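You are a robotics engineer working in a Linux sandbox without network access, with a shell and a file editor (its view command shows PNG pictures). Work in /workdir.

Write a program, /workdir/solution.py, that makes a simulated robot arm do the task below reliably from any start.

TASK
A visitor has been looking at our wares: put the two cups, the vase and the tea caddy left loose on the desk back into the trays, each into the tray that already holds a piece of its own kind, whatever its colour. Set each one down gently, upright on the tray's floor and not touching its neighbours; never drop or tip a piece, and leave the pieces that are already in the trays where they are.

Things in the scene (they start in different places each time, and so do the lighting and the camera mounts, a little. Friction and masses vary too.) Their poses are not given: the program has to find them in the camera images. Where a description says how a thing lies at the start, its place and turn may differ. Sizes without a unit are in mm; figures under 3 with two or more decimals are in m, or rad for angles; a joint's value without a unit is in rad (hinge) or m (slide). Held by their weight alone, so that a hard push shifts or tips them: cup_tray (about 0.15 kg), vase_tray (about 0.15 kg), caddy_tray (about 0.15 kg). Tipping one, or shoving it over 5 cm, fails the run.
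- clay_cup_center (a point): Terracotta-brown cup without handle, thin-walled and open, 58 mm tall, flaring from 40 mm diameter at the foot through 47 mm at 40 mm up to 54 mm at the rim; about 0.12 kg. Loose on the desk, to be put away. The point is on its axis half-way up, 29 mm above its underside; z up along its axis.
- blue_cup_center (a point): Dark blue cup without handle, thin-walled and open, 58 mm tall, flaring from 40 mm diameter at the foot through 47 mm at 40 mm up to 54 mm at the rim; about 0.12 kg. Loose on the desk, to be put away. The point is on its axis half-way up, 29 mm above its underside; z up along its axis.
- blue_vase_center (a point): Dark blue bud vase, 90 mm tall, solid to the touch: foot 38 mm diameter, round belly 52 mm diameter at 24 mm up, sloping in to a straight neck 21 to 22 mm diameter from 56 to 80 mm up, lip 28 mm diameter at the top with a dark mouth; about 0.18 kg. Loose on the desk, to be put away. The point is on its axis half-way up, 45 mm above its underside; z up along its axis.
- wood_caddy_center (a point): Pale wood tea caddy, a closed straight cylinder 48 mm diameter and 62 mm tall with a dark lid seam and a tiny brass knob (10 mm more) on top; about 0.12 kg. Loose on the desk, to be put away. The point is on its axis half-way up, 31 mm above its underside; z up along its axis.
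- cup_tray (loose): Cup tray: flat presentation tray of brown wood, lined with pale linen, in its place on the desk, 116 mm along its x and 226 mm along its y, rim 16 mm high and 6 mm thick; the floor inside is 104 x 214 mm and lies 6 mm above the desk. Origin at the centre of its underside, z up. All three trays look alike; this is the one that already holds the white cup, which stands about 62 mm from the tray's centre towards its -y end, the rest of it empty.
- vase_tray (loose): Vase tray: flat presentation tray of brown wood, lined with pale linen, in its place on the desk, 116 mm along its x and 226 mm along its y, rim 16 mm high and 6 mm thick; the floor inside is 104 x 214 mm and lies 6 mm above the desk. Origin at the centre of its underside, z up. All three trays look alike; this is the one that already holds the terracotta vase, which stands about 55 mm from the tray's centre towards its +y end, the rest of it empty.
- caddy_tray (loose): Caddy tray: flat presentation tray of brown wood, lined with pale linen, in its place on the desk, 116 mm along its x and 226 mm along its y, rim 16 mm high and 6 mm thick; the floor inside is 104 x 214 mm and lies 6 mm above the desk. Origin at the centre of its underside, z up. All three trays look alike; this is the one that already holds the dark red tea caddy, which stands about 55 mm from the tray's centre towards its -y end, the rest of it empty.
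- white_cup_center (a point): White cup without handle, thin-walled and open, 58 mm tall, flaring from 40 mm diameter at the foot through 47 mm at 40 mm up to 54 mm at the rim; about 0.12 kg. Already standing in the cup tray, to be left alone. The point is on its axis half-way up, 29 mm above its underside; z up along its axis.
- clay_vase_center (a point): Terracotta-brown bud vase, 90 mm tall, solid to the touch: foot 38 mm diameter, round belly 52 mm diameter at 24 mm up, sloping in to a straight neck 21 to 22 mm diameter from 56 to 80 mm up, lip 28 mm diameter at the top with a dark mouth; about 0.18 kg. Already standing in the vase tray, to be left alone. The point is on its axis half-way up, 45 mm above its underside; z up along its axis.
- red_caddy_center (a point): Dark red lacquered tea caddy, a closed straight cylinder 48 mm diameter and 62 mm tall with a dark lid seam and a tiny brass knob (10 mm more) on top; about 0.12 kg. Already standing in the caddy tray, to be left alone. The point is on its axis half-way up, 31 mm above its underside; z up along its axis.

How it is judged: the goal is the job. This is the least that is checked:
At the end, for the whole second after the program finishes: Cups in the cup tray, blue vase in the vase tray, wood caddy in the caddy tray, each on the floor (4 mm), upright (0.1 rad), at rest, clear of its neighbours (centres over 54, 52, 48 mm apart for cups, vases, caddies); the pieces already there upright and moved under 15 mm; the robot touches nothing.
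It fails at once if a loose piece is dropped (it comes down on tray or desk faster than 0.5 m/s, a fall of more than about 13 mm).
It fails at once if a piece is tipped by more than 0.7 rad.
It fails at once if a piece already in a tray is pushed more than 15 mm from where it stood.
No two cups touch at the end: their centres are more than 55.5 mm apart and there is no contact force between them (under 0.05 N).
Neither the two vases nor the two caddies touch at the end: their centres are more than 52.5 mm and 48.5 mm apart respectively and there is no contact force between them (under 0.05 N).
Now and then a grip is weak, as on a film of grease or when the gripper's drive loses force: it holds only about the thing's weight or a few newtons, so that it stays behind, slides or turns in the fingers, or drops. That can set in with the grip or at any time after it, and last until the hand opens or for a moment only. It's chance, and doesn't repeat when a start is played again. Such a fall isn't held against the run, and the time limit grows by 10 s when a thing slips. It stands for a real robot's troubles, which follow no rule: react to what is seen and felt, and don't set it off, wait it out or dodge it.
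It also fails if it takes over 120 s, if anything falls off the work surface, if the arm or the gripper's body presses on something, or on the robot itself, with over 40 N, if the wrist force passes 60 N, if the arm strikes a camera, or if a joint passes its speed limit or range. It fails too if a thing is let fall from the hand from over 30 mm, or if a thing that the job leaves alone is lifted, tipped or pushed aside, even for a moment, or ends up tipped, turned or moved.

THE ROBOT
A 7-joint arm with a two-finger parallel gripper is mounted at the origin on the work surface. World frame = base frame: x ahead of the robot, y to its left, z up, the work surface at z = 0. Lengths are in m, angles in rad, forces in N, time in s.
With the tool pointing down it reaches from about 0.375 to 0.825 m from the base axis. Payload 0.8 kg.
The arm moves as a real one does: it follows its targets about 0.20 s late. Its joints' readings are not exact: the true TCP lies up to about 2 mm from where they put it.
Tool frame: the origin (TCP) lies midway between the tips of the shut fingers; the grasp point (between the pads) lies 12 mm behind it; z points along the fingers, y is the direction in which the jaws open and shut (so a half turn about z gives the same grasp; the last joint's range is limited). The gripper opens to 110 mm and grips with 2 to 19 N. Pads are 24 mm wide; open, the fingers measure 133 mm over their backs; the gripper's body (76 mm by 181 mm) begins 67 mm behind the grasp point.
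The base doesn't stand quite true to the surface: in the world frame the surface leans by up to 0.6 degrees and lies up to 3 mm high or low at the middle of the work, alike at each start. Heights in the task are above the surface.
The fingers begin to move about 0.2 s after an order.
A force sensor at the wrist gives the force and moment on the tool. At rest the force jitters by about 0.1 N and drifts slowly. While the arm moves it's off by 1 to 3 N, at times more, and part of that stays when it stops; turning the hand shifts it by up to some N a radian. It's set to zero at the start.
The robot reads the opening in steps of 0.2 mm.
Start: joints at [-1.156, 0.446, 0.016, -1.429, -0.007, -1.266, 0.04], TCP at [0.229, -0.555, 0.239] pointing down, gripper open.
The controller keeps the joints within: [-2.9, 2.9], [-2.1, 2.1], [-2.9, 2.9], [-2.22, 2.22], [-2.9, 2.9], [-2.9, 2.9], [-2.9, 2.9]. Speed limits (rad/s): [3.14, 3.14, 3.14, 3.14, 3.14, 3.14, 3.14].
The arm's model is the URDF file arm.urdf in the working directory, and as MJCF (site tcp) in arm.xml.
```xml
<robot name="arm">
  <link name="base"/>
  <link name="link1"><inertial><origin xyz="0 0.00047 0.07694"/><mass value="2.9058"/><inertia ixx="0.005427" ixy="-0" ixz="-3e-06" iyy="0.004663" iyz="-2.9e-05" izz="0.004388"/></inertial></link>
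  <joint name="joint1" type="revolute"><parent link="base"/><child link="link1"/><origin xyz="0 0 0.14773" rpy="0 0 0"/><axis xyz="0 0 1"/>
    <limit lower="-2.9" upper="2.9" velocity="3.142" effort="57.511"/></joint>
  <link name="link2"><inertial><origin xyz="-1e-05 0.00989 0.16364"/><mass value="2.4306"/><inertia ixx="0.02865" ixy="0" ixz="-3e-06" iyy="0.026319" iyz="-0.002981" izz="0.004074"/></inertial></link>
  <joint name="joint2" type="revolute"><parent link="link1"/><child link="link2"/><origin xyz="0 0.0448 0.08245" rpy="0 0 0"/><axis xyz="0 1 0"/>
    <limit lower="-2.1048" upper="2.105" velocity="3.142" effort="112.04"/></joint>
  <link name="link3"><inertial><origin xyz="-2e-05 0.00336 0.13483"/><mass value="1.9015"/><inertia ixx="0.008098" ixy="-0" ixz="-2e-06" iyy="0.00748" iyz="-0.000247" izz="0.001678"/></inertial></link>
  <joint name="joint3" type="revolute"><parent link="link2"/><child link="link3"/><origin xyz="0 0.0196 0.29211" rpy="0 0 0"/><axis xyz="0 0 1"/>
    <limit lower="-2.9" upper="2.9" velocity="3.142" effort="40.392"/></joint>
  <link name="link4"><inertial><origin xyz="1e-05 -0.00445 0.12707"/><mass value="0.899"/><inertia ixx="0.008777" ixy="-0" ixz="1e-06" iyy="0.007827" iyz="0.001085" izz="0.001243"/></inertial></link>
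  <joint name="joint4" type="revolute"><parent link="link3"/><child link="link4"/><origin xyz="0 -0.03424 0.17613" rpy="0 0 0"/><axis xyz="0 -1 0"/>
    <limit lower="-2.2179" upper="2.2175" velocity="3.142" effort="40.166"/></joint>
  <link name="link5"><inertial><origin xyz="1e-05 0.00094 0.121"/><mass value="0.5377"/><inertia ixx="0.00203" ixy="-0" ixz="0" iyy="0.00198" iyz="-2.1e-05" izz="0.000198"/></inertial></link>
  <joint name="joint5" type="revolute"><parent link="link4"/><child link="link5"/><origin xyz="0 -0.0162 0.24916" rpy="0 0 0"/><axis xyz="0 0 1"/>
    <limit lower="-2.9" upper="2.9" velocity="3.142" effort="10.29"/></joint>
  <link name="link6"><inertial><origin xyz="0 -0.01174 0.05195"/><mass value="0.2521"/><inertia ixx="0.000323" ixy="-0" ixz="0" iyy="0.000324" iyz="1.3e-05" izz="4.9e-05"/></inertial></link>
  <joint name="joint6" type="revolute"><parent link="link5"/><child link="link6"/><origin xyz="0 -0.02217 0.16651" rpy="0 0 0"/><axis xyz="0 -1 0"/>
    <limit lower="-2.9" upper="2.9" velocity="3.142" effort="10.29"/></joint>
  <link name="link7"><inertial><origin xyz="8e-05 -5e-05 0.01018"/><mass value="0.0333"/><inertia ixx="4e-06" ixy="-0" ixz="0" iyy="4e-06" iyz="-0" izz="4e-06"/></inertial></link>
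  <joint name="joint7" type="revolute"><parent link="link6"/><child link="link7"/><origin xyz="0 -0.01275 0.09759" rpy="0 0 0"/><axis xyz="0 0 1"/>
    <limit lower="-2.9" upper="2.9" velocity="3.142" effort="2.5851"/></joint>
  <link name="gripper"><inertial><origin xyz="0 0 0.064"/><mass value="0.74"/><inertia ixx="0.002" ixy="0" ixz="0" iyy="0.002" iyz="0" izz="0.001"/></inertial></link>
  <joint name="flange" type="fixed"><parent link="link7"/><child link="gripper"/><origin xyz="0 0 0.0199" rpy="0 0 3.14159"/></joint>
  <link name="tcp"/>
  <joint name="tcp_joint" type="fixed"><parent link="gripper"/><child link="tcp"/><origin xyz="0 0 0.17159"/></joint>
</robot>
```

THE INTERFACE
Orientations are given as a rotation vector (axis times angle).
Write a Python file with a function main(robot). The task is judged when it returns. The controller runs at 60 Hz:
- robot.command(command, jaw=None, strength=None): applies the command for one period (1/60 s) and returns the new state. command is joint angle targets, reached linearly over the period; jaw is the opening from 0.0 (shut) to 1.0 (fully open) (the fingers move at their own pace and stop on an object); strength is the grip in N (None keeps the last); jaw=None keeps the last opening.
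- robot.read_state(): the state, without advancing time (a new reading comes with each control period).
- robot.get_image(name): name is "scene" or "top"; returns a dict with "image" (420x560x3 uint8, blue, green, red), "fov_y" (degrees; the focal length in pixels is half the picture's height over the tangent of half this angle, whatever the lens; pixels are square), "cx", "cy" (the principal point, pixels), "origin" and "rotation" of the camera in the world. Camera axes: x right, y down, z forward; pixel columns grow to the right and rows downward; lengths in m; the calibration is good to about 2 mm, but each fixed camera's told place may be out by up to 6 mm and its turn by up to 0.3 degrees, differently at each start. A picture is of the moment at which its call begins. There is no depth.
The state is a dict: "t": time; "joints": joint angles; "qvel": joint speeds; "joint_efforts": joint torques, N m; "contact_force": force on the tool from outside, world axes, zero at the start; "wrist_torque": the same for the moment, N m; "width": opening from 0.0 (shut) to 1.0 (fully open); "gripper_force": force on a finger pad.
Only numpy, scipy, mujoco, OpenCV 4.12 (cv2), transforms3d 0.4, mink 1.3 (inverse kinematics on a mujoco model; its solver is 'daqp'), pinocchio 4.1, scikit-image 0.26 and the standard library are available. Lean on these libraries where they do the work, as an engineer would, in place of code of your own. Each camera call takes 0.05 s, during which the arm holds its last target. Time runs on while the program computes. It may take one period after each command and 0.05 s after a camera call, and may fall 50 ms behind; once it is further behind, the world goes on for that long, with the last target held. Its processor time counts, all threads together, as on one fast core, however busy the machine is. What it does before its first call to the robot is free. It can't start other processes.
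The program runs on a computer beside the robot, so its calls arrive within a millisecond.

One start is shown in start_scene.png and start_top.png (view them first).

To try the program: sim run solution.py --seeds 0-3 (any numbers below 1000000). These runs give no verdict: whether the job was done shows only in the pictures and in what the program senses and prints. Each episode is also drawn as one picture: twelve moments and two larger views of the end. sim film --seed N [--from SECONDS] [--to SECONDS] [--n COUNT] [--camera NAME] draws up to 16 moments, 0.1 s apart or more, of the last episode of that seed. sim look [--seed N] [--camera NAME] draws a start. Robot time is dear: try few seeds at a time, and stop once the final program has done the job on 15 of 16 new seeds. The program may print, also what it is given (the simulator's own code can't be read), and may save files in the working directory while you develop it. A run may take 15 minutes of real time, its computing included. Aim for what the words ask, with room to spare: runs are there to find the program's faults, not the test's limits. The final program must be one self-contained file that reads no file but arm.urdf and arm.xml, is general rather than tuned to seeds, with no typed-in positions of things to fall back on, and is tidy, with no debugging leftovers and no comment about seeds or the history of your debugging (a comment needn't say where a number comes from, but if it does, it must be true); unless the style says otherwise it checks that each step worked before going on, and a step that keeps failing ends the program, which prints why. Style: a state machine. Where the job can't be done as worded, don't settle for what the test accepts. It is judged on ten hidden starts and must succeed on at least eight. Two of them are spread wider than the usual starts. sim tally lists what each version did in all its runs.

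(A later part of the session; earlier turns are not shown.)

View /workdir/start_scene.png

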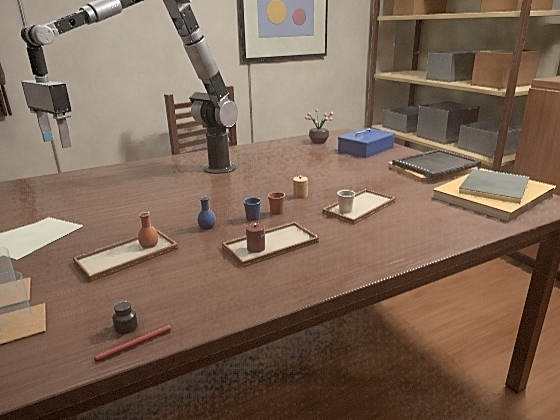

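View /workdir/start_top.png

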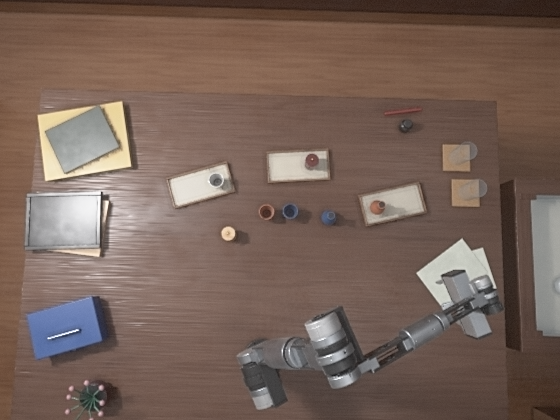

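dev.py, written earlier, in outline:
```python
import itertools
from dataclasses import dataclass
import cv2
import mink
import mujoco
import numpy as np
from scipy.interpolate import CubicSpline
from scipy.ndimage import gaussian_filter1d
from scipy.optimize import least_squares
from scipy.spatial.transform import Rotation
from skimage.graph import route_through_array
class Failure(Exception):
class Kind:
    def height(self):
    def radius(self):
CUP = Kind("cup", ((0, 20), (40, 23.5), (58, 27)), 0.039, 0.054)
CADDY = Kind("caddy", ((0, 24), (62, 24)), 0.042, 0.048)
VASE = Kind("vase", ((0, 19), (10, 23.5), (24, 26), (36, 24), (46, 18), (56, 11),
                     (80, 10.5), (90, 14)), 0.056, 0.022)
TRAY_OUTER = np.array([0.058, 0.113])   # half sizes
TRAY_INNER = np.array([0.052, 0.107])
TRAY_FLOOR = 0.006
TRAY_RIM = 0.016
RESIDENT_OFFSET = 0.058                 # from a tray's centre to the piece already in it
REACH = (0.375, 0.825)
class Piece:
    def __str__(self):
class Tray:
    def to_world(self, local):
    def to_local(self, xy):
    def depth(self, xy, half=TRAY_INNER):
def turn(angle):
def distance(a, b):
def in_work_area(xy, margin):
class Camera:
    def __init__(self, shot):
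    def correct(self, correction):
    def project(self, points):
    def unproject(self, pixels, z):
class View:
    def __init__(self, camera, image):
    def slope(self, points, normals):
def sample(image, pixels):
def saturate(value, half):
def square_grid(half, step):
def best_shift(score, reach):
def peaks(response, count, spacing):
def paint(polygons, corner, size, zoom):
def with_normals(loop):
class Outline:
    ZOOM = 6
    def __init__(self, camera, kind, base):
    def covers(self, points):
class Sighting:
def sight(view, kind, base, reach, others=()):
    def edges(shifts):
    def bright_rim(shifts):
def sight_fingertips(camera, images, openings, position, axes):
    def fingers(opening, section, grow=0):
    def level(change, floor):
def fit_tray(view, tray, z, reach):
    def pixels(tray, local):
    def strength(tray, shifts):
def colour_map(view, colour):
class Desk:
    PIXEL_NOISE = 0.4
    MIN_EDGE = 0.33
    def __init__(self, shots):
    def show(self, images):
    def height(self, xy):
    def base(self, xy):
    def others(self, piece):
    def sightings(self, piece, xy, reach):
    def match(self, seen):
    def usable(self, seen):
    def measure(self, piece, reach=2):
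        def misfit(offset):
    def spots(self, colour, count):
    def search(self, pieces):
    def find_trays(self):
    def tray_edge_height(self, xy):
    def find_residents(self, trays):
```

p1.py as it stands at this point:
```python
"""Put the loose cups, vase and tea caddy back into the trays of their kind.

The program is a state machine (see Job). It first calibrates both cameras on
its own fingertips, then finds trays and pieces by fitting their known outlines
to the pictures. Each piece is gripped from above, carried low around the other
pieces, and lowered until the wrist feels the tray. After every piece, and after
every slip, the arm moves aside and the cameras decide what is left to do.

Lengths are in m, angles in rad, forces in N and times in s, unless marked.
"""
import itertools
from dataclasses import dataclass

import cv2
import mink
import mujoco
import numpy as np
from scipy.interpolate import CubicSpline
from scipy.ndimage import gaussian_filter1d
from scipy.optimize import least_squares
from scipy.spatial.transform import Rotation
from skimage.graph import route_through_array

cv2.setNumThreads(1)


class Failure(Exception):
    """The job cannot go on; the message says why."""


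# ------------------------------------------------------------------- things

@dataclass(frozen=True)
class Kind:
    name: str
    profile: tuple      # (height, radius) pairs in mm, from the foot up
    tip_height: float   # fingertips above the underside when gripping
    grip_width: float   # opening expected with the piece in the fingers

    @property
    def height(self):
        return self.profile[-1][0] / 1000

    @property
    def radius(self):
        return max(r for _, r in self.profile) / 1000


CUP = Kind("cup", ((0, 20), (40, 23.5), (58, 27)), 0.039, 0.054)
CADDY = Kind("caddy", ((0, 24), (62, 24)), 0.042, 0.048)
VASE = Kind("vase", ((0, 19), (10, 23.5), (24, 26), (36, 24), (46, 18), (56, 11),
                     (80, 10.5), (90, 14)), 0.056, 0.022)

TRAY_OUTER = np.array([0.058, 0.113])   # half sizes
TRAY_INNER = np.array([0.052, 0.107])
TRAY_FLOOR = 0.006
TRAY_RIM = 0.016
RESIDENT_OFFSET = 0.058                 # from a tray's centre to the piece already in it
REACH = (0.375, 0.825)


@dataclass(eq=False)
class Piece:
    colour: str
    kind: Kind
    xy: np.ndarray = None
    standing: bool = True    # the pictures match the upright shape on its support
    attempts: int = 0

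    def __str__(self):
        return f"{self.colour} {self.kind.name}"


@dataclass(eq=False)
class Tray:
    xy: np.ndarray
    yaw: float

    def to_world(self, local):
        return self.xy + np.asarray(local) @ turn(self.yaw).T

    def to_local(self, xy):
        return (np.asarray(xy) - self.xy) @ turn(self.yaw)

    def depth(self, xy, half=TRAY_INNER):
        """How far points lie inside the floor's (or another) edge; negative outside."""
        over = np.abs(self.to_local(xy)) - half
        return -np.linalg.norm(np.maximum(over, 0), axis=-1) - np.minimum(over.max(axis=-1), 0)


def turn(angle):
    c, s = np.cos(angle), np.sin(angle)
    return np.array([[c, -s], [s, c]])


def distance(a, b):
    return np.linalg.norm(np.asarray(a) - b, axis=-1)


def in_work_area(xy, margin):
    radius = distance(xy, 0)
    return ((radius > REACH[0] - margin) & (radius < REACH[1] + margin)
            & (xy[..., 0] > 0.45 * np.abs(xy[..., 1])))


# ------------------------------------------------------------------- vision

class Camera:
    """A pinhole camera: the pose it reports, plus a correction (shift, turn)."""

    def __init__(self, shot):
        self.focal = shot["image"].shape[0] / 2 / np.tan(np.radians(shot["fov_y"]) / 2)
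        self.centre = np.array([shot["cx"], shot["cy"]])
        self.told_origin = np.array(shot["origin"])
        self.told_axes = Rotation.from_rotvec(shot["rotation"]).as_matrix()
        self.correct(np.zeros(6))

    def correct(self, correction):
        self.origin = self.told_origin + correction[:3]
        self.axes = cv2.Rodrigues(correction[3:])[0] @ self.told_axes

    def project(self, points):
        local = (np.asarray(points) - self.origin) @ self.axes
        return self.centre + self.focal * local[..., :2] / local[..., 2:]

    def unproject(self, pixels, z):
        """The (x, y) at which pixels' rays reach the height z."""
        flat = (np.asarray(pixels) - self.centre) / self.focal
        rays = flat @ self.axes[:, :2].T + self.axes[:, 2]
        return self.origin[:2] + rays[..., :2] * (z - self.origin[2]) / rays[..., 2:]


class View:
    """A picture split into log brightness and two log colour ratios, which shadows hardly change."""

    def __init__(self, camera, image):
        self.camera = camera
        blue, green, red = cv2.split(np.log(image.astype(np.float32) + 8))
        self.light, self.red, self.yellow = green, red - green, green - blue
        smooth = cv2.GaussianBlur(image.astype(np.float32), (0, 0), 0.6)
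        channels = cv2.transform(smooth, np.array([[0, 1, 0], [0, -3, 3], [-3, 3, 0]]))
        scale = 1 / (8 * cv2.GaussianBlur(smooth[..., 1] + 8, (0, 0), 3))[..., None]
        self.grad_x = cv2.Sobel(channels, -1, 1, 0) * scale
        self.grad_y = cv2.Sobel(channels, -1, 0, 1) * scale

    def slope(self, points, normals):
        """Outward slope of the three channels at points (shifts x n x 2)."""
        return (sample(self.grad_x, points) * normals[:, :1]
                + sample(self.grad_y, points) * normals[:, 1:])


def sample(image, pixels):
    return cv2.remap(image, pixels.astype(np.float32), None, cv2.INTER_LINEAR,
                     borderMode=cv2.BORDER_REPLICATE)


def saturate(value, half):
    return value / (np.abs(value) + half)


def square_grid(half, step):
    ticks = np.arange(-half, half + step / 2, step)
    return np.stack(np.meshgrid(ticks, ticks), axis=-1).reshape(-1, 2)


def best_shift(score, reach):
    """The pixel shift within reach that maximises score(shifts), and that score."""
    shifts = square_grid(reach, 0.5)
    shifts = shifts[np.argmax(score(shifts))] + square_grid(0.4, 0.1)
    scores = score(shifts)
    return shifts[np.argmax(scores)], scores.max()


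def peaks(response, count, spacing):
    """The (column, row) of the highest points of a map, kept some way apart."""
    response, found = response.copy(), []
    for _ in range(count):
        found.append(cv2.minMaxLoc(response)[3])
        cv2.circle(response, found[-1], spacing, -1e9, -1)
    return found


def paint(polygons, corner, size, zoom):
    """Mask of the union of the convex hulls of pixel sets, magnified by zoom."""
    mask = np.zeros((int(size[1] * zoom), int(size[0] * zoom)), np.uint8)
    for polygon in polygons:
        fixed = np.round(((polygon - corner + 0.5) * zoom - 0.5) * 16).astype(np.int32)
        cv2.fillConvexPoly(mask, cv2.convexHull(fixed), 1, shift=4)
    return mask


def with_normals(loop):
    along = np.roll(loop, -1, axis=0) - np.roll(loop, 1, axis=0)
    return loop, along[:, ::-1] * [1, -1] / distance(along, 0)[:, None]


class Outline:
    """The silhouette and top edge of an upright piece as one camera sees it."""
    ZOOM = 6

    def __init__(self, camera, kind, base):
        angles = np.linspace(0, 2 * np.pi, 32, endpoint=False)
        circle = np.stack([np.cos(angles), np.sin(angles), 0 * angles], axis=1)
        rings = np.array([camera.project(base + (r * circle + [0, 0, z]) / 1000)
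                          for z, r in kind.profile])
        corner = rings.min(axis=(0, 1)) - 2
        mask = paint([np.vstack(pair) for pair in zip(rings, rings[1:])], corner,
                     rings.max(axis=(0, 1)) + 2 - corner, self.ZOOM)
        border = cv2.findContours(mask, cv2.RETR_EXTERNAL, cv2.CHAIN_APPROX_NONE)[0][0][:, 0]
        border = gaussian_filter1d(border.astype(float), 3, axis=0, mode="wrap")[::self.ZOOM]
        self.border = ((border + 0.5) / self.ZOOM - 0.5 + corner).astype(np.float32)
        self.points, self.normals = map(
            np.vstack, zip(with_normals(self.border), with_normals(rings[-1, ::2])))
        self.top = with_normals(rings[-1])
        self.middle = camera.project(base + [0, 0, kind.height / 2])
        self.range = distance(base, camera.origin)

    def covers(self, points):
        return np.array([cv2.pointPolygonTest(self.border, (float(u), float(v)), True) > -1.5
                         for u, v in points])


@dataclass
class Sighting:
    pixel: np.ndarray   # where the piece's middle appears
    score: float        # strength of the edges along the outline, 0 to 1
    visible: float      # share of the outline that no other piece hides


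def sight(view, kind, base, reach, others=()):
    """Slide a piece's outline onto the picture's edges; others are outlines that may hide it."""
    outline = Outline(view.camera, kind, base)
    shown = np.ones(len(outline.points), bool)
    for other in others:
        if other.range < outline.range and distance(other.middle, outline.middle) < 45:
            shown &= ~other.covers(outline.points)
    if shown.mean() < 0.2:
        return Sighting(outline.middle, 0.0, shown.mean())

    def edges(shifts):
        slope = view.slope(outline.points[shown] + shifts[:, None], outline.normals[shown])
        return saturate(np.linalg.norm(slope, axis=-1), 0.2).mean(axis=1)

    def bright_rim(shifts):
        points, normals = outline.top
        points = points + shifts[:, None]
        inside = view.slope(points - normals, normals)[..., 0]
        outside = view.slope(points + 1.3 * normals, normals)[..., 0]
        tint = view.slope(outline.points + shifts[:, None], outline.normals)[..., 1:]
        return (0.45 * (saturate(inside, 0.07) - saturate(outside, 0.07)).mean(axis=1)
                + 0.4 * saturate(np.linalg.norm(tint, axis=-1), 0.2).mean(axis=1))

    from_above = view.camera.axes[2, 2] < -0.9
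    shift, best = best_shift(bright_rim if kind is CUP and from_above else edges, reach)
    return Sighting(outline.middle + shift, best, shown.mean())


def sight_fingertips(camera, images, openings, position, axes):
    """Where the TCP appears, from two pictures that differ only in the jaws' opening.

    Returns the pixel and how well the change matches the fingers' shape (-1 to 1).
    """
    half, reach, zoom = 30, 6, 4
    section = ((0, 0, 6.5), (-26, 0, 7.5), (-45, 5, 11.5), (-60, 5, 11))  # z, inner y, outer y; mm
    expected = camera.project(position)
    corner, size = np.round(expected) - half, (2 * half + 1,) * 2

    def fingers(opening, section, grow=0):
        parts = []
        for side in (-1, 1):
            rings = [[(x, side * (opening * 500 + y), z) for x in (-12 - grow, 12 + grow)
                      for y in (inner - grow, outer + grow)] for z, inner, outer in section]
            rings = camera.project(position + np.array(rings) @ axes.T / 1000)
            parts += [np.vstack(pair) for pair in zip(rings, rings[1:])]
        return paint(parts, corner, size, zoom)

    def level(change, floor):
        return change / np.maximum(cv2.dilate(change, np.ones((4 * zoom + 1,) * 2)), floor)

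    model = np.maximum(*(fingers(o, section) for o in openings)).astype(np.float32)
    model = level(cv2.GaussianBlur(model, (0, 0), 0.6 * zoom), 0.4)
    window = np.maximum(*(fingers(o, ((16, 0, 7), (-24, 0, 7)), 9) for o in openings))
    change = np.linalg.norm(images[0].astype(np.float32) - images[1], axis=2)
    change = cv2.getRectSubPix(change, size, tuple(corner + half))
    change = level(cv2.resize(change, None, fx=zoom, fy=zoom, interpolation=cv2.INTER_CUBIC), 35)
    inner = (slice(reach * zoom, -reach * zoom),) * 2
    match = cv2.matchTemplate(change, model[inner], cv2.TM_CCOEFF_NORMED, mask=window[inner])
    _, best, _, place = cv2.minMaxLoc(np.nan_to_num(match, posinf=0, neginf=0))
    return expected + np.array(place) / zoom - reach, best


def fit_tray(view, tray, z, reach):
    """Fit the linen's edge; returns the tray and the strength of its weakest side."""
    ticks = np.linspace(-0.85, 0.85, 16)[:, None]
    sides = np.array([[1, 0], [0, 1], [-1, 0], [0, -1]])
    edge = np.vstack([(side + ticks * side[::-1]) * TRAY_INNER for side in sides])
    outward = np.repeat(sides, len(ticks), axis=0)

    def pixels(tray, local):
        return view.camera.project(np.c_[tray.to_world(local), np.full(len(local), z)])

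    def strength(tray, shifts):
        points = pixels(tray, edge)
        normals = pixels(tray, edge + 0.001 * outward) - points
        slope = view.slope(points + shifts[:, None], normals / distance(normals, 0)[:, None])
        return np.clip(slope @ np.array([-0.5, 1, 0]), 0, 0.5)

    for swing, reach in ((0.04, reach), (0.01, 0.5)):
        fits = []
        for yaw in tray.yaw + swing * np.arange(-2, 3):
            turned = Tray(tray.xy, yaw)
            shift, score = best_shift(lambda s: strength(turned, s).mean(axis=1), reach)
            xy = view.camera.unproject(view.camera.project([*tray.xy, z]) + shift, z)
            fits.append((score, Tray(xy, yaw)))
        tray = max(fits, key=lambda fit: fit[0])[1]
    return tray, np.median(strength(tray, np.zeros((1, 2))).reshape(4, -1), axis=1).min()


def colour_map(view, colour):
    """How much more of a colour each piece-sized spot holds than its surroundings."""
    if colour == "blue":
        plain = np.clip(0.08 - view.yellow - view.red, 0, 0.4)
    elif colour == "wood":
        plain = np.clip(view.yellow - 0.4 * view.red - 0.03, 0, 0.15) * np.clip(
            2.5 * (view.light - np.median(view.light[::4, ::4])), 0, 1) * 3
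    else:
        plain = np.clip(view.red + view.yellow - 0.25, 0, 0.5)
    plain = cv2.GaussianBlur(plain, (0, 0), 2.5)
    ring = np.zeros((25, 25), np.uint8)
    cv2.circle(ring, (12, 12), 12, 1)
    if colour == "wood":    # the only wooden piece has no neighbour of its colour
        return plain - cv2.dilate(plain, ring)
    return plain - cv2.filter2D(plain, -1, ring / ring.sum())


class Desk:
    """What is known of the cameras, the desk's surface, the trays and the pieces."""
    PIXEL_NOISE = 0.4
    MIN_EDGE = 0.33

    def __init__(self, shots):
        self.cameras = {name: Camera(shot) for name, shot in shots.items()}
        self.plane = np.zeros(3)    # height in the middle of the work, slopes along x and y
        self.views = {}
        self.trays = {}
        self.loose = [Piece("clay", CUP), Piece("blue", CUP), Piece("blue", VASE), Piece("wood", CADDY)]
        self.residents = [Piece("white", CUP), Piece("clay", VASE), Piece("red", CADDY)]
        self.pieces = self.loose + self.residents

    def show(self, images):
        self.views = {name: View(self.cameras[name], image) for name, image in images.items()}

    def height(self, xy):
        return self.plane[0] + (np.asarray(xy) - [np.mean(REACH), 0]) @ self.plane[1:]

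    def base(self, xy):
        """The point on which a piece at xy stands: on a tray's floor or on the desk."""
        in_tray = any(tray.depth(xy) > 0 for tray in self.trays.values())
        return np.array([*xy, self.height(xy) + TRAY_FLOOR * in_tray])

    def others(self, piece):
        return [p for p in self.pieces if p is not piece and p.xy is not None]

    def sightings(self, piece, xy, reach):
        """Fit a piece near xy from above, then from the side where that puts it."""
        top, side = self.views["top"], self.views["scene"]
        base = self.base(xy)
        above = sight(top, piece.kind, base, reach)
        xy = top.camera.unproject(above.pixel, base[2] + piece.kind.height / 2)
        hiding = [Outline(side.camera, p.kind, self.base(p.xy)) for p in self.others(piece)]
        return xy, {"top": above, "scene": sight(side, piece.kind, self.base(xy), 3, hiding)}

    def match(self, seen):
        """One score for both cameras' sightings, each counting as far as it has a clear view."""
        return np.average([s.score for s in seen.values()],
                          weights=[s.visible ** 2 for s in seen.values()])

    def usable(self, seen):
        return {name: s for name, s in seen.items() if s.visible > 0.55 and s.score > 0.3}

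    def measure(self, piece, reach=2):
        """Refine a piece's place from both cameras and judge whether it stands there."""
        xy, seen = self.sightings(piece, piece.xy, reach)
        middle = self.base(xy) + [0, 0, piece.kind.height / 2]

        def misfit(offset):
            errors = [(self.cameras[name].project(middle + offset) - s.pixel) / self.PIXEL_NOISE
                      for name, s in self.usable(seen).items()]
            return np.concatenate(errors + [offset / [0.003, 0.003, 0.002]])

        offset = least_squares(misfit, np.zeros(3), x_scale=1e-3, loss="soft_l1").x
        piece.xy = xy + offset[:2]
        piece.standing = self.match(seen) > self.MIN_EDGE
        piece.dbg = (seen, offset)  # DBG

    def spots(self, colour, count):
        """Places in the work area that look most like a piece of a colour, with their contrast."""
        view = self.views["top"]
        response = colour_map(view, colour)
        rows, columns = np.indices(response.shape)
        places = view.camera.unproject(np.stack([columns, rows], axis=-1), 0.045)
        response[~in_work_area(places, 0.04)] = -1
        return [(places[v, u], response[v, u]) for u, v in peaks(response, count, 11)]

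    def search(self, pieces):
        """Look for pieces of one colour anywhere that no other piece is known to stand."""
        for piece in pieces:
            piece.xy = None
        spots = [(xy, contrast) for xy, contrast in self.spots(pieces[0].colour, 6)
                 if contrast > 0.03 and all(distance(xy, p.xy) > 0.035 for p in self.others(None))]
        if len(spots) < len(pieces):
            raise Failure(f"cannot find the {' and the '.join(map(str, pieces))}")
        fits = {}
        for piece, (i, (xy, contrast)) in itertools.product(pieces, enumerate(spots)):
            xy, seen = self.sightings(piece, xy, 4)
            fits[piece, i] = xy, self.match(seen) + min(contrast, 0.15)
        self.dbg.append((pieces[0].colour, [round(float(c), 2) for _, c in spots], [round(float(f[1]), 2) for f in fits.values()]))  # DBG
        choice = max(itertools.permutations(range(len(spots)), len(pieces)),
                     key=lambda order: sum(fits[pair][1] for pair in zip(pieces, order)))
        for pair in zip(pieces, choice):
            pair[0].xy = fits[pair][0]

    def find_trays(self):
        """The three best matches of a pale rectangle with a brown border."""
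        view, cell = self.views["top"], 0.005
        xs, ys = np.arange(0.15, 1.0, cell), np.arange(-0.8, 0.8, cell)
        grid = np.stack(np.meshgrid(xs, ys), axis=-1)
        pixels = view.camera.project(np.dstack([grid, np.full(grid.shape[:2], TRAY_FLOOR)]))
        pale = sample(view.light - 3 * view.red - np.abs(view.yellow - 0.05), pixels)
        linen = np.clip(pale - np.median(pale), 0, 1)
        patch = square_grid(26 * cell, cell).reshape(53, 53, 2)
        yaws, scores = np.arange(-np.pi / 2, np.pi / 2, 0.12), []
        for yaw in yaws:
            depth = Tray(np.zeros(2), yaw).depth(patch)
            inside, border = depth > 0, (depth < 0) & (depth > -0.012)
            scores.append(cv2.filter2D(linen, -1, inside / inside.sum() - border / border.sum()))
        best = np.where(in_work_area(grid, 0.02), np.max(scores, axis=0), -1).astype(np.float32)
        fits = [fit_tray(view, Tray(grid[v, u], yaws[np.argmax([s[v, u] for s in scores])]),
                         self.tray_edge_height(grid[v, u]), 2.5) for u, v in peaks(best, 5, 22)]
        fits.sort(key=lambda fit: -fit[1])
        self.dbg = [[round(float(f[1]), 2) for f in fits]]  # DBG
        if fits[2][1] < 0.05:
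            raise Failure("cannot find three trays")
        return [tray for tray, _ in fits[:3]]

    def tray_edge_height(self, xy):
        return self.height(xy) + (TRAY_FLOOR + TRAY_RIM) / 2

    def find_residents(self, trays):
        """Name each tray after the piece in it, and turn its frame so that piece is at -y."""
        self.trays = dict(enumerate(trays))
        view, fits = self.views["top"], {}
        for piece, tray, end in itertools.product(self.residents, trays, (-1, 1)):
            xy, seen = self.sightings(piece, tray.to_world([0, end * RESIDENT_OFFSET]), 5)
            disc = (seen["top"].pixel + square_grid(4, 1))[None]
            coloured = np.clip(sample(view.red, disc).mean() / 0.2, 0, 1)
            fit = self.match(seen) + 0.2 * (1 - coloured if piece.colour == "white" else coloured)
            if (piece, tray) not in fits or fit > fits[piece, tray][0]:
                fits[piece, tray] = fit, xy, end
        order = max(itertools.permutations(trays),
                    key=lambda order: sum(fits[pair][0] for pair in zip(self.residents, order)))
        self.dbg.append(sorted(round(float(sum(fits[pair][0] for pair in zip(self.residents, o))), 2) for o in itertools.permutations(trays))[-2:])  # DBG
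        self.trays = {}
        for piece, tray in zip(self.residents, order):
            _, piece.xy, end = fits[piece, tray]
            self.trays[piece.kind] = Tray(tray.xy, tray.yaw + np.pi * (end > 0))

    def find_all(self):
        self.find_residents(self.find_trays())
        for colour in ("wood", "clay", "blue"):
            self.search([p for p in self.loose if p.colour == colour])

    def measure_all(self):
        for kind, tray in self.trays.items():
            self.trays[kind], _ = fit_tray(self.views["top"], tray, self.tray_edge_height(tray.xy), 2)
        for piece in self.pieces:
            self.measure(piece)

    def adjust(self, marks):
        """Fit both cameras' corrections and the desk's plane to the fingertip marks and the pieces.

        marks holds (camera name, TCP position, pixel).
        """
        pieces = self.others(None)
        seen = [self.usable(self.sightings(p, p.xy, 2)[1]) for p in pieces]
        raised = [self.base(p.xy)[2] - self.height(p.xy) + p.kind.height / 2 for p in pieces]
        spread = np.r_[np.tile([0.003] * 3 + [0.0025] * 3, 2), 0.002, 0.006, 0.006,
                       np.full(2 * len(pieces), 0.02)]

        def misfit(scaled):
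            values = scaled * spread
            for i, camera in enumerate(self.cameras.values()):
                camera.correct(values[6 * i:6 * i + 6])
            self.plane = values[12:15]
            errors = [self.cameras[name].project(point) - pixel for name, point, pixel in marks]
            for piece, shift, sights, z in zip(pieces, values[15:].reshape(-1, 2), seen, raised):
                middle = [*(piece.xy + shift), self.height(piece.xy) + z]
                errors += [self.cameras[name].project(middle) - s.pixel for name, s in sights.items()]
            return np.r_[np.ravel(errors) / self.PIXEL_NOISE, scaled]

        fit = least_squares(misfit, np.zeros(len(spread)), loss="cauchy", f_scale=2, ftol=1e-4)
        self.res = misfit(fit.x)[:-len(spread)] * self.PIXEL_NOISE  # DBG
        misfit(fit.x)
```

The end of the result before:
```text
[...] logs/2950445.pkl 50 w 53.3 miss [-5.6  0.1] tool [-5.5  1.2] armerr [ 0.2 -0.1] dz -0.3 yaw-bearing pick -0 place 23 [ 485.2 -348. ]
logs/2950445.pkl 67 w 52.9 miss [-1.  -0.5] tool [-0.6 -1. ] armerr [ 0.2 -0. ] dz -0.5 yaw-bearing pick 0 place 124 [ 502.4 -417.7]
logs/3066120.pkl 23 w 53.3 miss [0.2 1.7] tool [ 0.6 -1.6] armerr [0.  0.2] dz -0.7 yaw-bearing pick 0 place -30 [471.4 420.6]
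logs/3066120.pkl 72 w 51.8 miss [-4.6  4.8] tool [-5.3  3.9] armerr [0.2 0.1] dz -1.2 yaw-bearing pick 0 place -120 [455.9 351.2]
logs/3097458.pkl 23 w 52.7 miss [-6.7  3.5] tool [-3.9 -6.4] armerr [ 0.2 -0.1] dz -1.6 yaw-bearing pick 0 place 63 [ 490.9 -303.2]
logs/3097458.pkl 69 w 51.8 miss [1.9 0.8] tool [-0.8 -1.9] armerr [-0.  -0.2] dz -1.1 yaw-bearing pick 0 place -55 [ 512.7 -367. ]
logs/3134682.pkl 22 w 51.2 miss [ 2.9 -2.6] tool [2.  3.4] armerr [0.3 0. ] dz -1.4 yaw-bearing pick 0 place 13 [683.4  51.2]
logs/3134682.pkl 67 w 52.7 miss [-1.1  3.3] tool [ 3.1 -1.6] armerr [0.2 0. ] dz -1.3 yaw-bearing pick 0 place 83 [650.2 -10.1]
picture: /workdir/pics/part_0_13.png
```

```bash
cd /workdir; cat > rp.py <<'E'
# replay a log's pictures through the vision; draw the cups
import pickle,sys,importlib
from dev import *
np.set_printoptions(suppress=True,linewidth=200,precision=1)
def load(n):
    log,im,tr=pickle.load(open('logs/%s.pkl'%n,'rb')); ims=[x for _,_,x in im]
    d=Desk({'top':ims[0],'scene':ims[1]}); pic=lambda i:{'top':np.mean([x['image'] for x in ims[i:i+2]],0,dtype='f4'),'scene':np.mean([x['image'] for x in ims[i+2:i+4]],0,dtype='f4')}
    class R:
        def read_state(s): return log[0]
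    a=Arm(R()); marks=[]; at=lambda t:min(log,key=lambda l:abs(l['t']-t))
    for k in(6,10):
        for j,nm in enumerate(('top','scene')):
            p,ax=a.pose(at(im[k+2][0])['joints']); px,sc=sight_fingertips(d.cameras[nm],[ims[k+j]['image'],ims[k+2+j]['image']],[at(im[k+i][0])['width']*.11 for i in(0,2)],p,ax); marks.append((nm,p,px))
    d.adjust(marks); d.show(pic(2)); d.find_all(); d.adjust(marks); d.measure_all()
    return d,pic,len(ims),tr
def crops(d,P,ps):
    row=[]
    for p in ps:
      for n,h in(('top',13),('scene',21)):
        ol=Outline(d.cameras[n],p.kind,d.base(p.xy)); c=np.round(ol.middle); S=220/(2*h+1)
        im=cv2.resize(cv2.getRectSubPix(P[n].astype('u1'),(2*h+1,)*2,tuple(map(float,c))),(220,220),interpolation=cv2.INTER_CUBIC)
        for q in ol.points: cv2.circle(im,tuple(((q-c+h+.5)*S).astype(int)),1,(0,255,0),-1)
        row.append(im)
    return row
if __name__=='__main__':
  rows=[]
  for n in sys.argv[1:]:
    d,pic,N,tr=load(n); row=crops(d,pic(2),d.loose[:2]); print([p.dbg[1]*1000 for p in d.loose[:2]])
    d.show(pic(N-4))
    for p in d.loose: p.xy=None
    for c in('wood','clay','blue'): d.search([p for p in d.loose if p.colour==c])
    d.measure_all(); row+=crops(d,pic(N-4),d.loose[:2]); rows.append(np.hstack(row)); print('  ',[p.dbg[1]*1000 for p in d.loose[:2]])
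  cv2.imwrite('z.png',np.vstack(rows))
E
python rp.py 3097458 3066120 2950445 2754575 3134682
```

View /workdir/z.png

View /workdir/pics/part_0_13.png

```text
[array([-0. , -0.8, -1.3]), array([-0.2, -0.6, -1.1])]
   [array([ 0.5,  0.4, -1.5]), array([-0.5, -1. ,  0.9])]
[array([-0.2,  0.3,  1.3]), array([ 0.3,  0. , -0.9])]
   [array([-0.4, -0.5,  0.7]), array([ 0. , -0.2, -1.9])]
[array([0.1, 0.4, 0.4]), array([ 0.3,  0. , -0.8])]
   [array([-0.3,  1.1,  1.4]), array([ 0.7,  0.7, -2. ])]
[array([ 0.3, -0.2, -1.3]), array([0. , 0.1, 0.2])]
   [array([-0.3, -0.5, -0.2]), array([-0.2, -0.6,  4.9])]
[array([ 0. , -0. , -0.2]), array([ 0.1, -0. , -0.2])]
   [array([ 0.2, -0.7, -1.7]), array([-0.2, -1.2, -1. ])]
```

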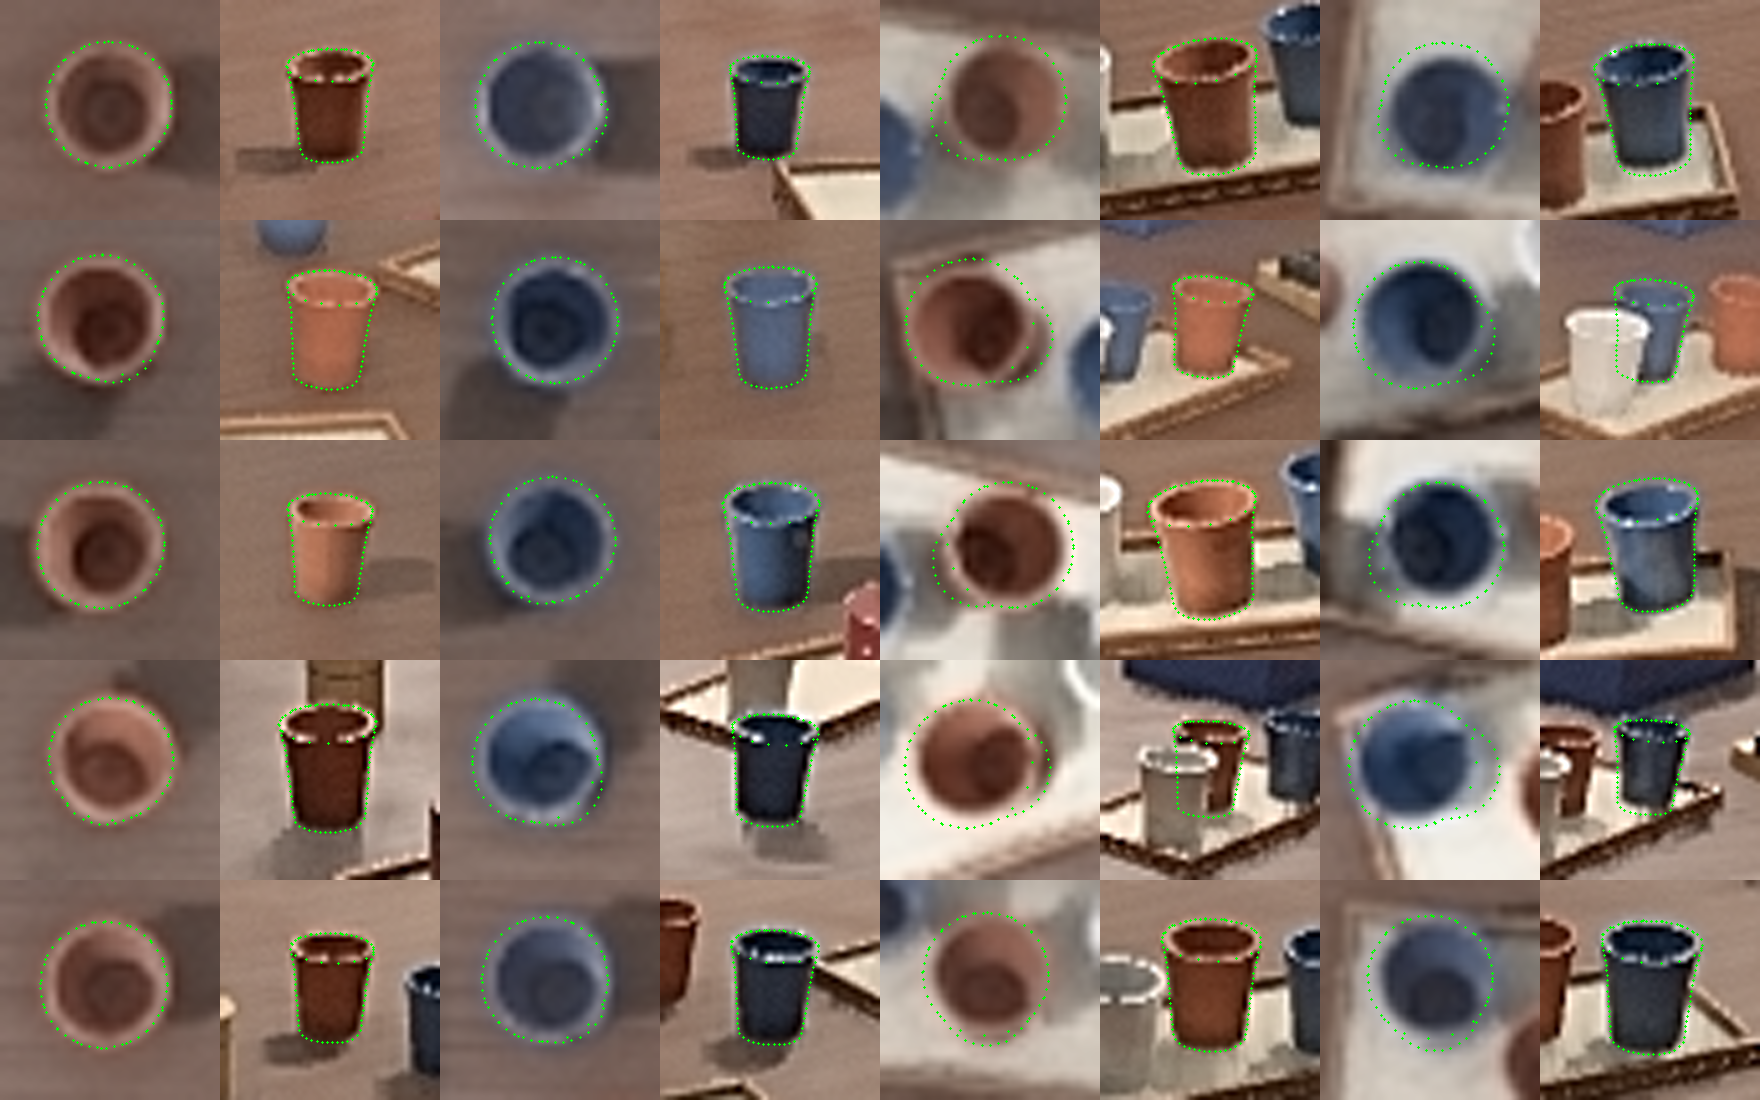

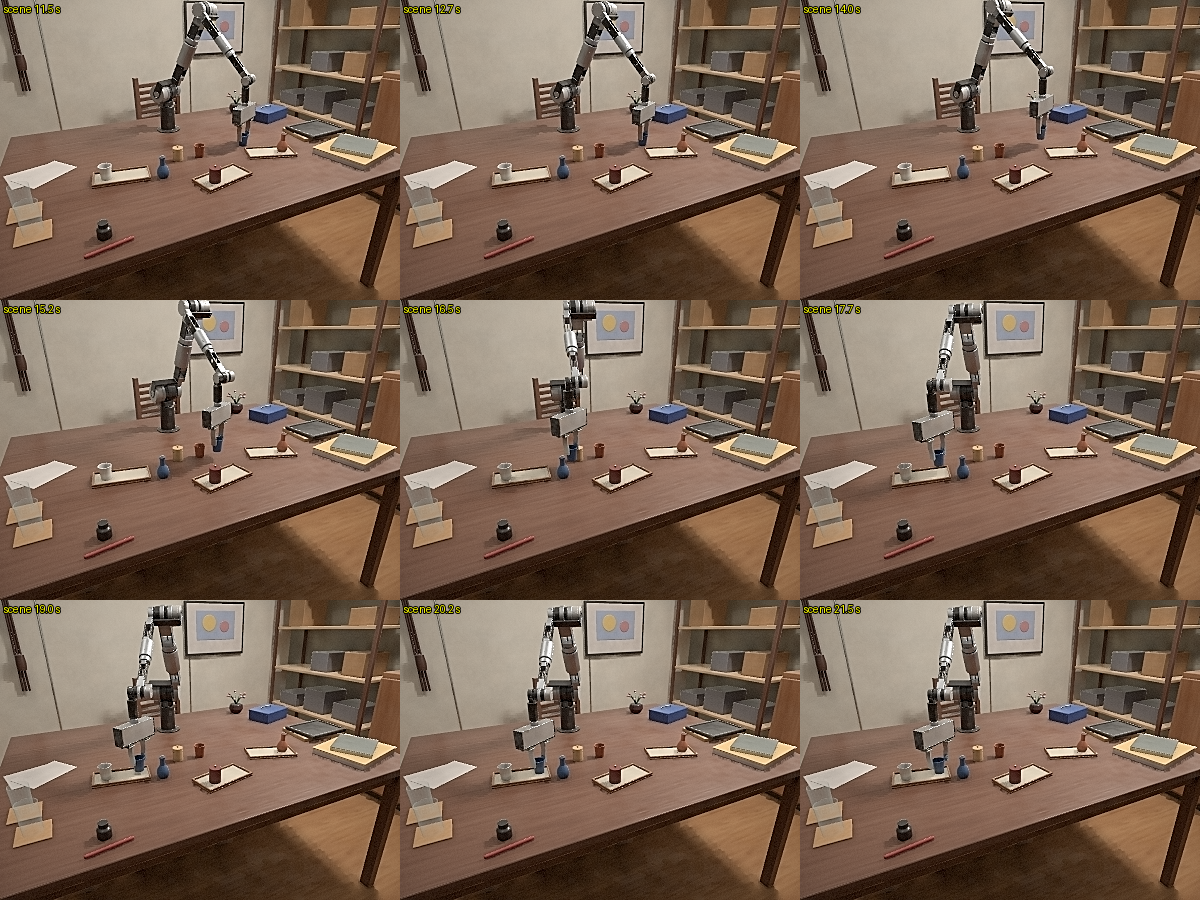

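```bash
cd /workdir; python - <<'E'
s=open('p1.py').read()
s=s.replace("def sight(view, kind, base, reach, others=()):","def sight(view, kind, base, reach, others=(), by_rim=False):")
s=s.replace('''    """Slide a piece's outline onto the picture's edges; others are outlines that may hide it."""''','''    """Slide a piece's outline onto the picture's edges, or onto a cup's bright rim.

    others are the outlines of pieces that may hide it.
    """''')
s=s.replace('''    from_above = view.camera.axes[2, 2] < -0.9
    shift, best = best_shift(bright_rim if kind is CUP and from_above else edges, reach)''','''    shift, best = best_shift(bright_rim if by_rim else edges, reach)''')
s=s.replace('''        in_tray = any(tray.depth(xy) > 0 for tray in self.trays.values())
        return np.array([*xy, self.height(xy) + TRAY_FLOOR * in_tray])''','''        return np.array([*xy, self.height(xy) + TRAY_FLOOR * self.on_linen(xy)])''')
s=s.replace('''    def base(self, xy):''','''    def on_linen(self, xy):
        return any(tray.depth(xy) > 0 for tray in self.trays.values())

    def base(self, xy):''')
s=s.replace("        above = sight(top, piece.kind, base, reach)","""        rim_is_bright = piece.kind is CUP and (piece.colour == "white" or not self.on_linen(xy))
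        above = sight(top, piece.kind, base, reach, by_rim=rim_is_bright)""")
open('p1.py','w').write(s)
E
cat p1.py p2.py > dev.py; cat > rp2.py <<'E'
from rp import *
import glob
for f in sorted(glob.glob('logs/*')):
    d,pic,N,tr=load(f[5:-4]); goals=[a[2]/1000 for t,a in tr if a[0]=='room']
    d.show(pic(N-4))
    for p in d.loose: p.xy=None
    for c in('wood','clay','blue'): d.search([p for p in d.loose if p.colour==c])
    d.measure_all()
    print(*[min((p.xy-g for g in goals),key=np.linalg.norm)*1000 for p in d.loose],' '.join('%.2f/%.2f'%(p.dbg[0]['top'].score,p.dbg[0]['scene'].score) for p in d.pieces),[x[2][:3] for x in d.dbg[-3:-1]])
E
OMP_NUM_THREADS=1 python rp2.py
```

```text
[ 1.2 -1.7] [2.7 0.5] [-0.7  0. ] [0.2 0.6] 0.56/0.61 0.58/0.60 0.53/0.58 0.34/0.52 0.48/0.48 0.52/0.55 0.53/0.52 [[0.58, 0.39, 0.36], [0.73, 0.35, 0.26]]
[-3.1  2.1] [-3.1  3.1] [-2.2  1.2] [-1.2  1.8] 0.52/0.57 0.57/0.66 0.49/0.62 0.35/0.47 0.58/0.48 0.50/0.56 0.49/0.59 [[0.55, 0.42, 0.33], [0.69, 0.42, 0.34]]
[-1.3  0.9] [-1.3  1.9] [-0.7  1. ] [-1.1  0. ] 0.52/0.51 0.58/0.65 0.52/0.63 0.37/0.54 0.56/0.53 0.50/0.64 0.53/0.53 [[0.6, 0.43, 0.34], [0.66, 0.32, 0.34]]
[ 0.7 -2.8] [ 2.5 -3.7] [-0.7  0.8] [-0.8 -0.3] 0.55/0.49 0.59/0.60 0.53/0.63 0.36/0.48 0.42/0.48 0.52/0.61 0.54/0.51 [[0.57, 0.38, 0.3], [0.67, 0.35, 0.31]]
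[-5.5  1.5] [-3.1  2.6] [-1.  1.] [-0.3  0.2] 0.52/0.55 0.57/0.62 0.53/0.56 0.41/0.50 0.57/0.46 0.50/0.53 0.51/0.55 [[0.61, 0.39, 0.31], [0.68, 0.41, 0.37]]
[-5.1  4. ] [-4.3  3.2] [-1.4  0.6] [-2.4  2.5] 0.54/0.52 0.56/0.55 0.54/0.56 0.34/0.47 0.54/0.49 0.52/0.49 0.52/0.52 [[0.56, 0.37, 0.29], [0.68, 0.37, 0.35]]
[-2.7  1.2] [-0.6 -1.8] [-0.8  0.2] [-1.2  0.9] 0.47/0.54 0.57/0.63 0.53/0.62 0.36/0.49 0.47/0.51 0.48/0.52 0.50/0.54 [[0.57, 0.38, 0.35], [0.66, 0.21, 0.21]]
[1.2 0.5] [ 5.  -7.3] [-0.5 -0.6] [-2.   1.9] 0.52/0.60 0.56/0.64 0.48/0.61 0.31/0.49 0.58/0.47 0.47/0.51 0.50/0.64 [[0.55, 0.38, 0.32], [0.7, 0.33, 0.34]]
```

```bash
cd /workdir; python rp.py 3097458 3066120 2950445 2754575 3134682 2929605 >/dev/null; python -c "
import cv2; a=cv2.imread('z.png')[:,880:]; cv2.imwrite('z.png',cv2.resize(a,None,fx=1.3,fy=1.3))"
```

View /workdir/z.png

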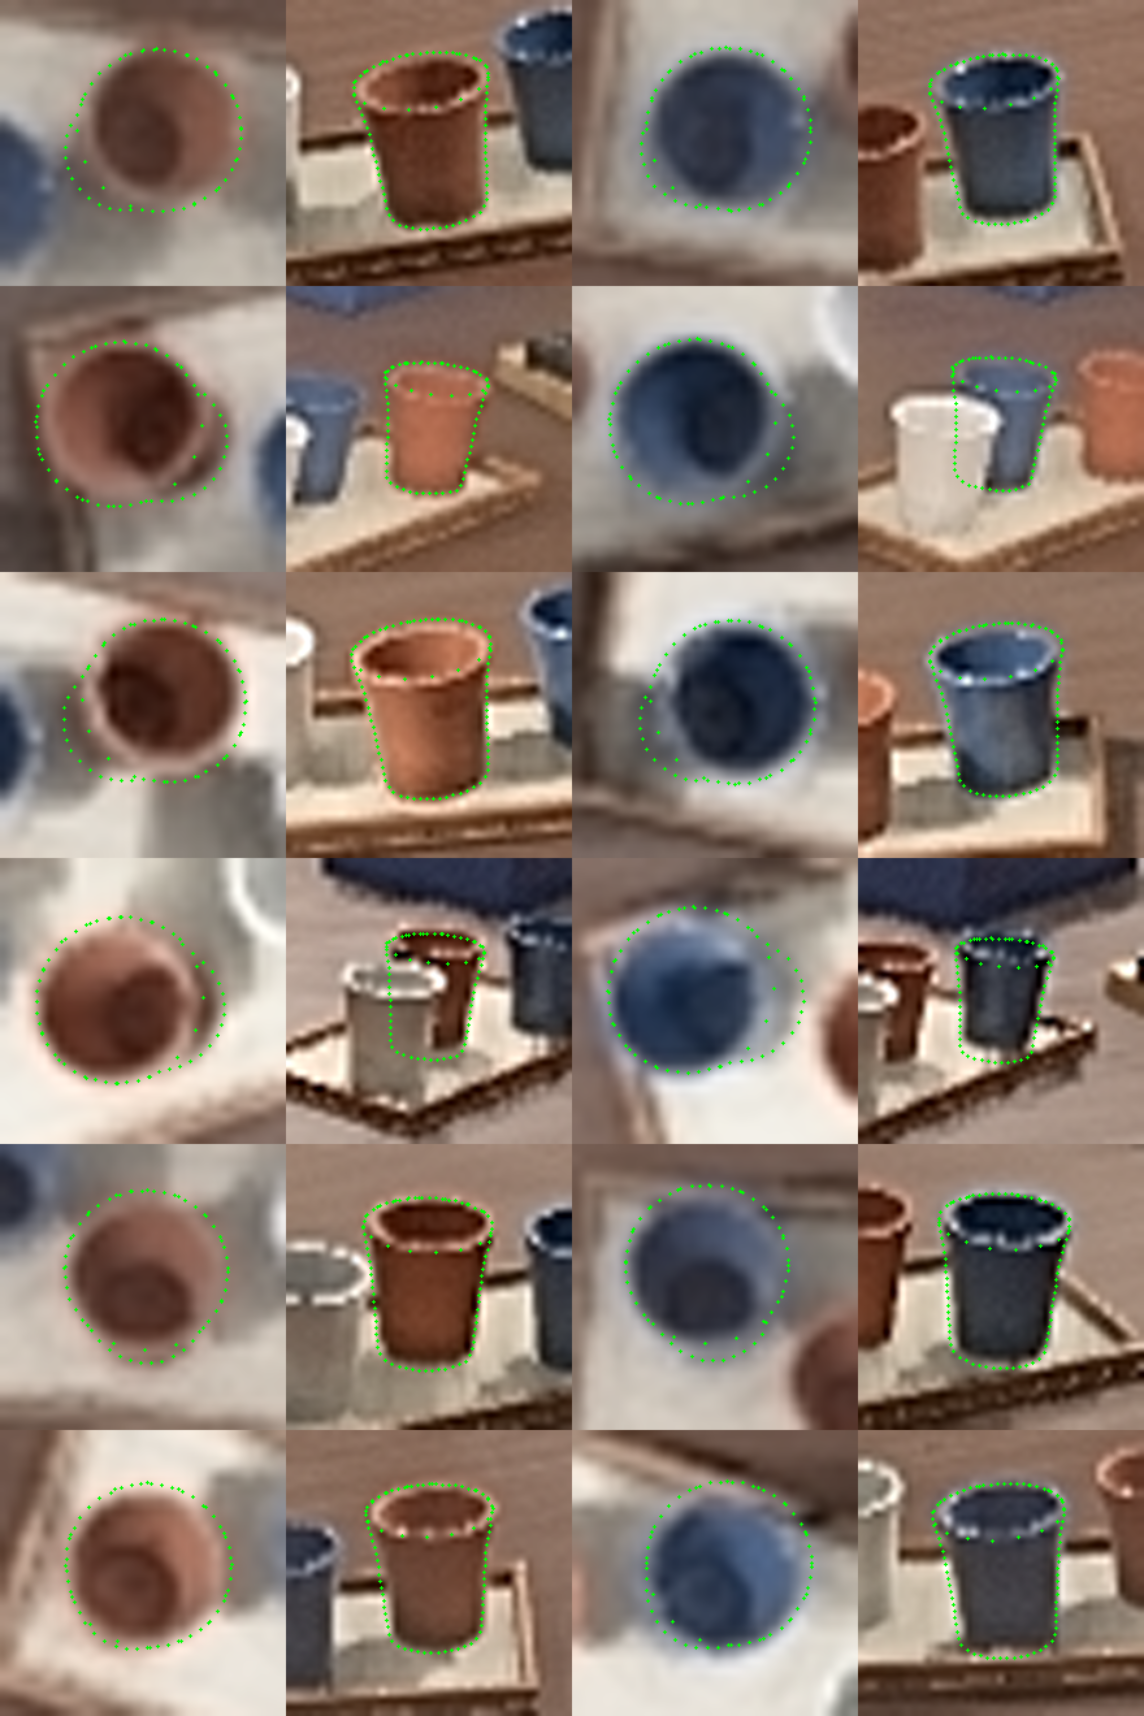

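```bash
cd /workdir; python - <<'E'
s=open('p1.py').read()
i=s.index("def sight(view"); j=s.index("def sight_fingertips")
s=s[:i]+'''def sight(view, kind, base, reach, others=(), cue="edges"):
    """Slide a piece's outline onto the picture; others are outlines that may hide it.

    From above, a cup is better found by its "rim" (on the desk) or its "mouth" (on linen).
    """
    outline = Outline(view.camera, kind, base)
    shown = np.ones(len(outline.points), bool)
    for other in others:
        if other.range < outline.range and distance(other.middle, outline.middle) < 45:
            shown &= ~other.covers(outline.points)
    if shown.mean() < 0.2:
        return Sighting(outline.middle, 0.0, shown.mean())

    def edges(shifts):
        slope = view.slope(outline.points[shown] + shifts[:, None], outline.normals[shown])
        return saturate(np.linalg.norm(slope, axis=-1), 0.2).mean(axis=1)

    def top_slope(shifts, outward):
        points, normals = outline.top
        return view.slope(points + outward * normals + shifts[:, None], normals)

    def mouth(shifts):
        return saturate(top_slope(shifts, -PP[0])[..., 0], PP[1]).mean(axis=1)

    def rim(shifts):
        ridge = (saturate(top_slope(shifts, -1.0)[..., 0], 0.07)
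                 - saturate(top_slope(shifts, 1.3)[..., 0], 0.07))
        tint = saturate(np.linalg.norm(top_slope(shifts, 0.0)[..., 1:], axis=-1), 0.2)
        return (0.45 * ridge + 0.4 * tint).mean(axis=1)

    shift, best = best_shift({"edges": edges, "mouth": mouth, "rim": rim}[cue], reach)
    return Sighting(outline.middle + shift, best, shown.mean())


'''+s[j:]
s=s.replace("""        rim_is_bright = piece.kind is CUP and (piece.colour == "white" or not self.on_linen(xy))
        above = sight(top, piece.kind, base, reach, by_rim=rim_is_bright)""","""        cue = "edges" if piece.kind is not CUP else "mouth" if self.on_linen(xy) else "rim"
        above = sight(top, piece.kind, base, reach, cue=cue)""")
s=s.replace("cv2.setNumThreads(1)","cv2.setNumThreads(1)\nPP=[1,.1]")
open('p1.py','w').write(s)
E
cat p1.py p2.py > dev.py; cat > rp3.py <<'E'
from rp import *
import glob,dev
D=[load(f[5:-4]) for f in sorted(glob.glob('logs/*'))]
for P in [(.6,.1),(1,.1),(1.4,.1),(1,.05),(1,.2)]:
  dev.PP[:]=P; E=[];W=[];S=[]
  for d,pic,N,tr in D:
    goals=[a[2]/1000 for t,a in tr if a[0]=='room']
    d.show(pic(N-4))
    for p in d.loose: p.xy=None
    for c in('wood','clay','blue'): d.search([p for p in d.loose if p.colour==c])
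    d.measure_all(); E+=[min(np.linalg.norm(p.xy-g) for g in goals)*1000 for p in d.loose[:2]]; w=d.residents[0]; S.append([p.dbg[0]['top'].score for p in (*d.loose[:2],w)])
    W.append(w.dbg[0]['scene'].pixel[0]-d.cameras['scene'].project(d.base(w.xy)+[0,0,.029])[0])
  print(P,np.array(E),np.mean(E),np.array(W),np.min(S,0)*100)
E
OMP_NUM_THREADS=1 python rp3.py
```

```text
(0.6, 0.1) [ 24.4   7.   38.8   4.3  31.2  14.3  27.2  27.5 282.1  21.2   1.9  37.1  41.1  27.6 166.5   6.3] 47.403267987305654 [ 0.7  0.1  0.1 -0.9 -0.1  0.2  0.1  0.3] [ 4.   5.  35.2]
(1, 0.1) [ 23.4   5.5 293.3   1.7  31.2  13.   14.8  27.4   0.8  27.6   1.6  33.5  27.3  27.3  22.4   4.9] 34.739940310527594 [ 0.6  0.2  0.2 -1.4 -0.2  0.1  0.1  0.2] [ 8.8  8.8 35.7]
(1.4, 0.1) [ 5.3  5.4 42.   0.5 12.8 12.6 20.  27.2  0.5 27.6  1.6 24.8  3.7 25.7 23.6  3.9] 14.819409936387345 [ 0.3  0.6  0.2 -2.  -0.4 -0.1  0.3 -0. ] [-0.  12.  31.1]
(1, 0.05) [23.8  5.4 39.4  2.5 15.3 13.  14.8 27.4  0.5 28.2  1.5 35.4 27.4 28.2 25.6  5.2] 18.352092401414144 [ 0.6  0.2  0.2 -1.3 -0.1  0.1  0.1  0.1] [ 2.6 12.5 47.5]
(1, 0.2) [184.3   5.4 293.3   1.6  31.2  13.   14.8  27.1   0.9  21.5   1.3  32.4   4.3  27.3  22.4   4.9] 42.85111460995188 [ 0.2  0.1  0.  -1.4 -0.1  0.   0.1  0.2] [-0.9  5.5 24.1]
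```

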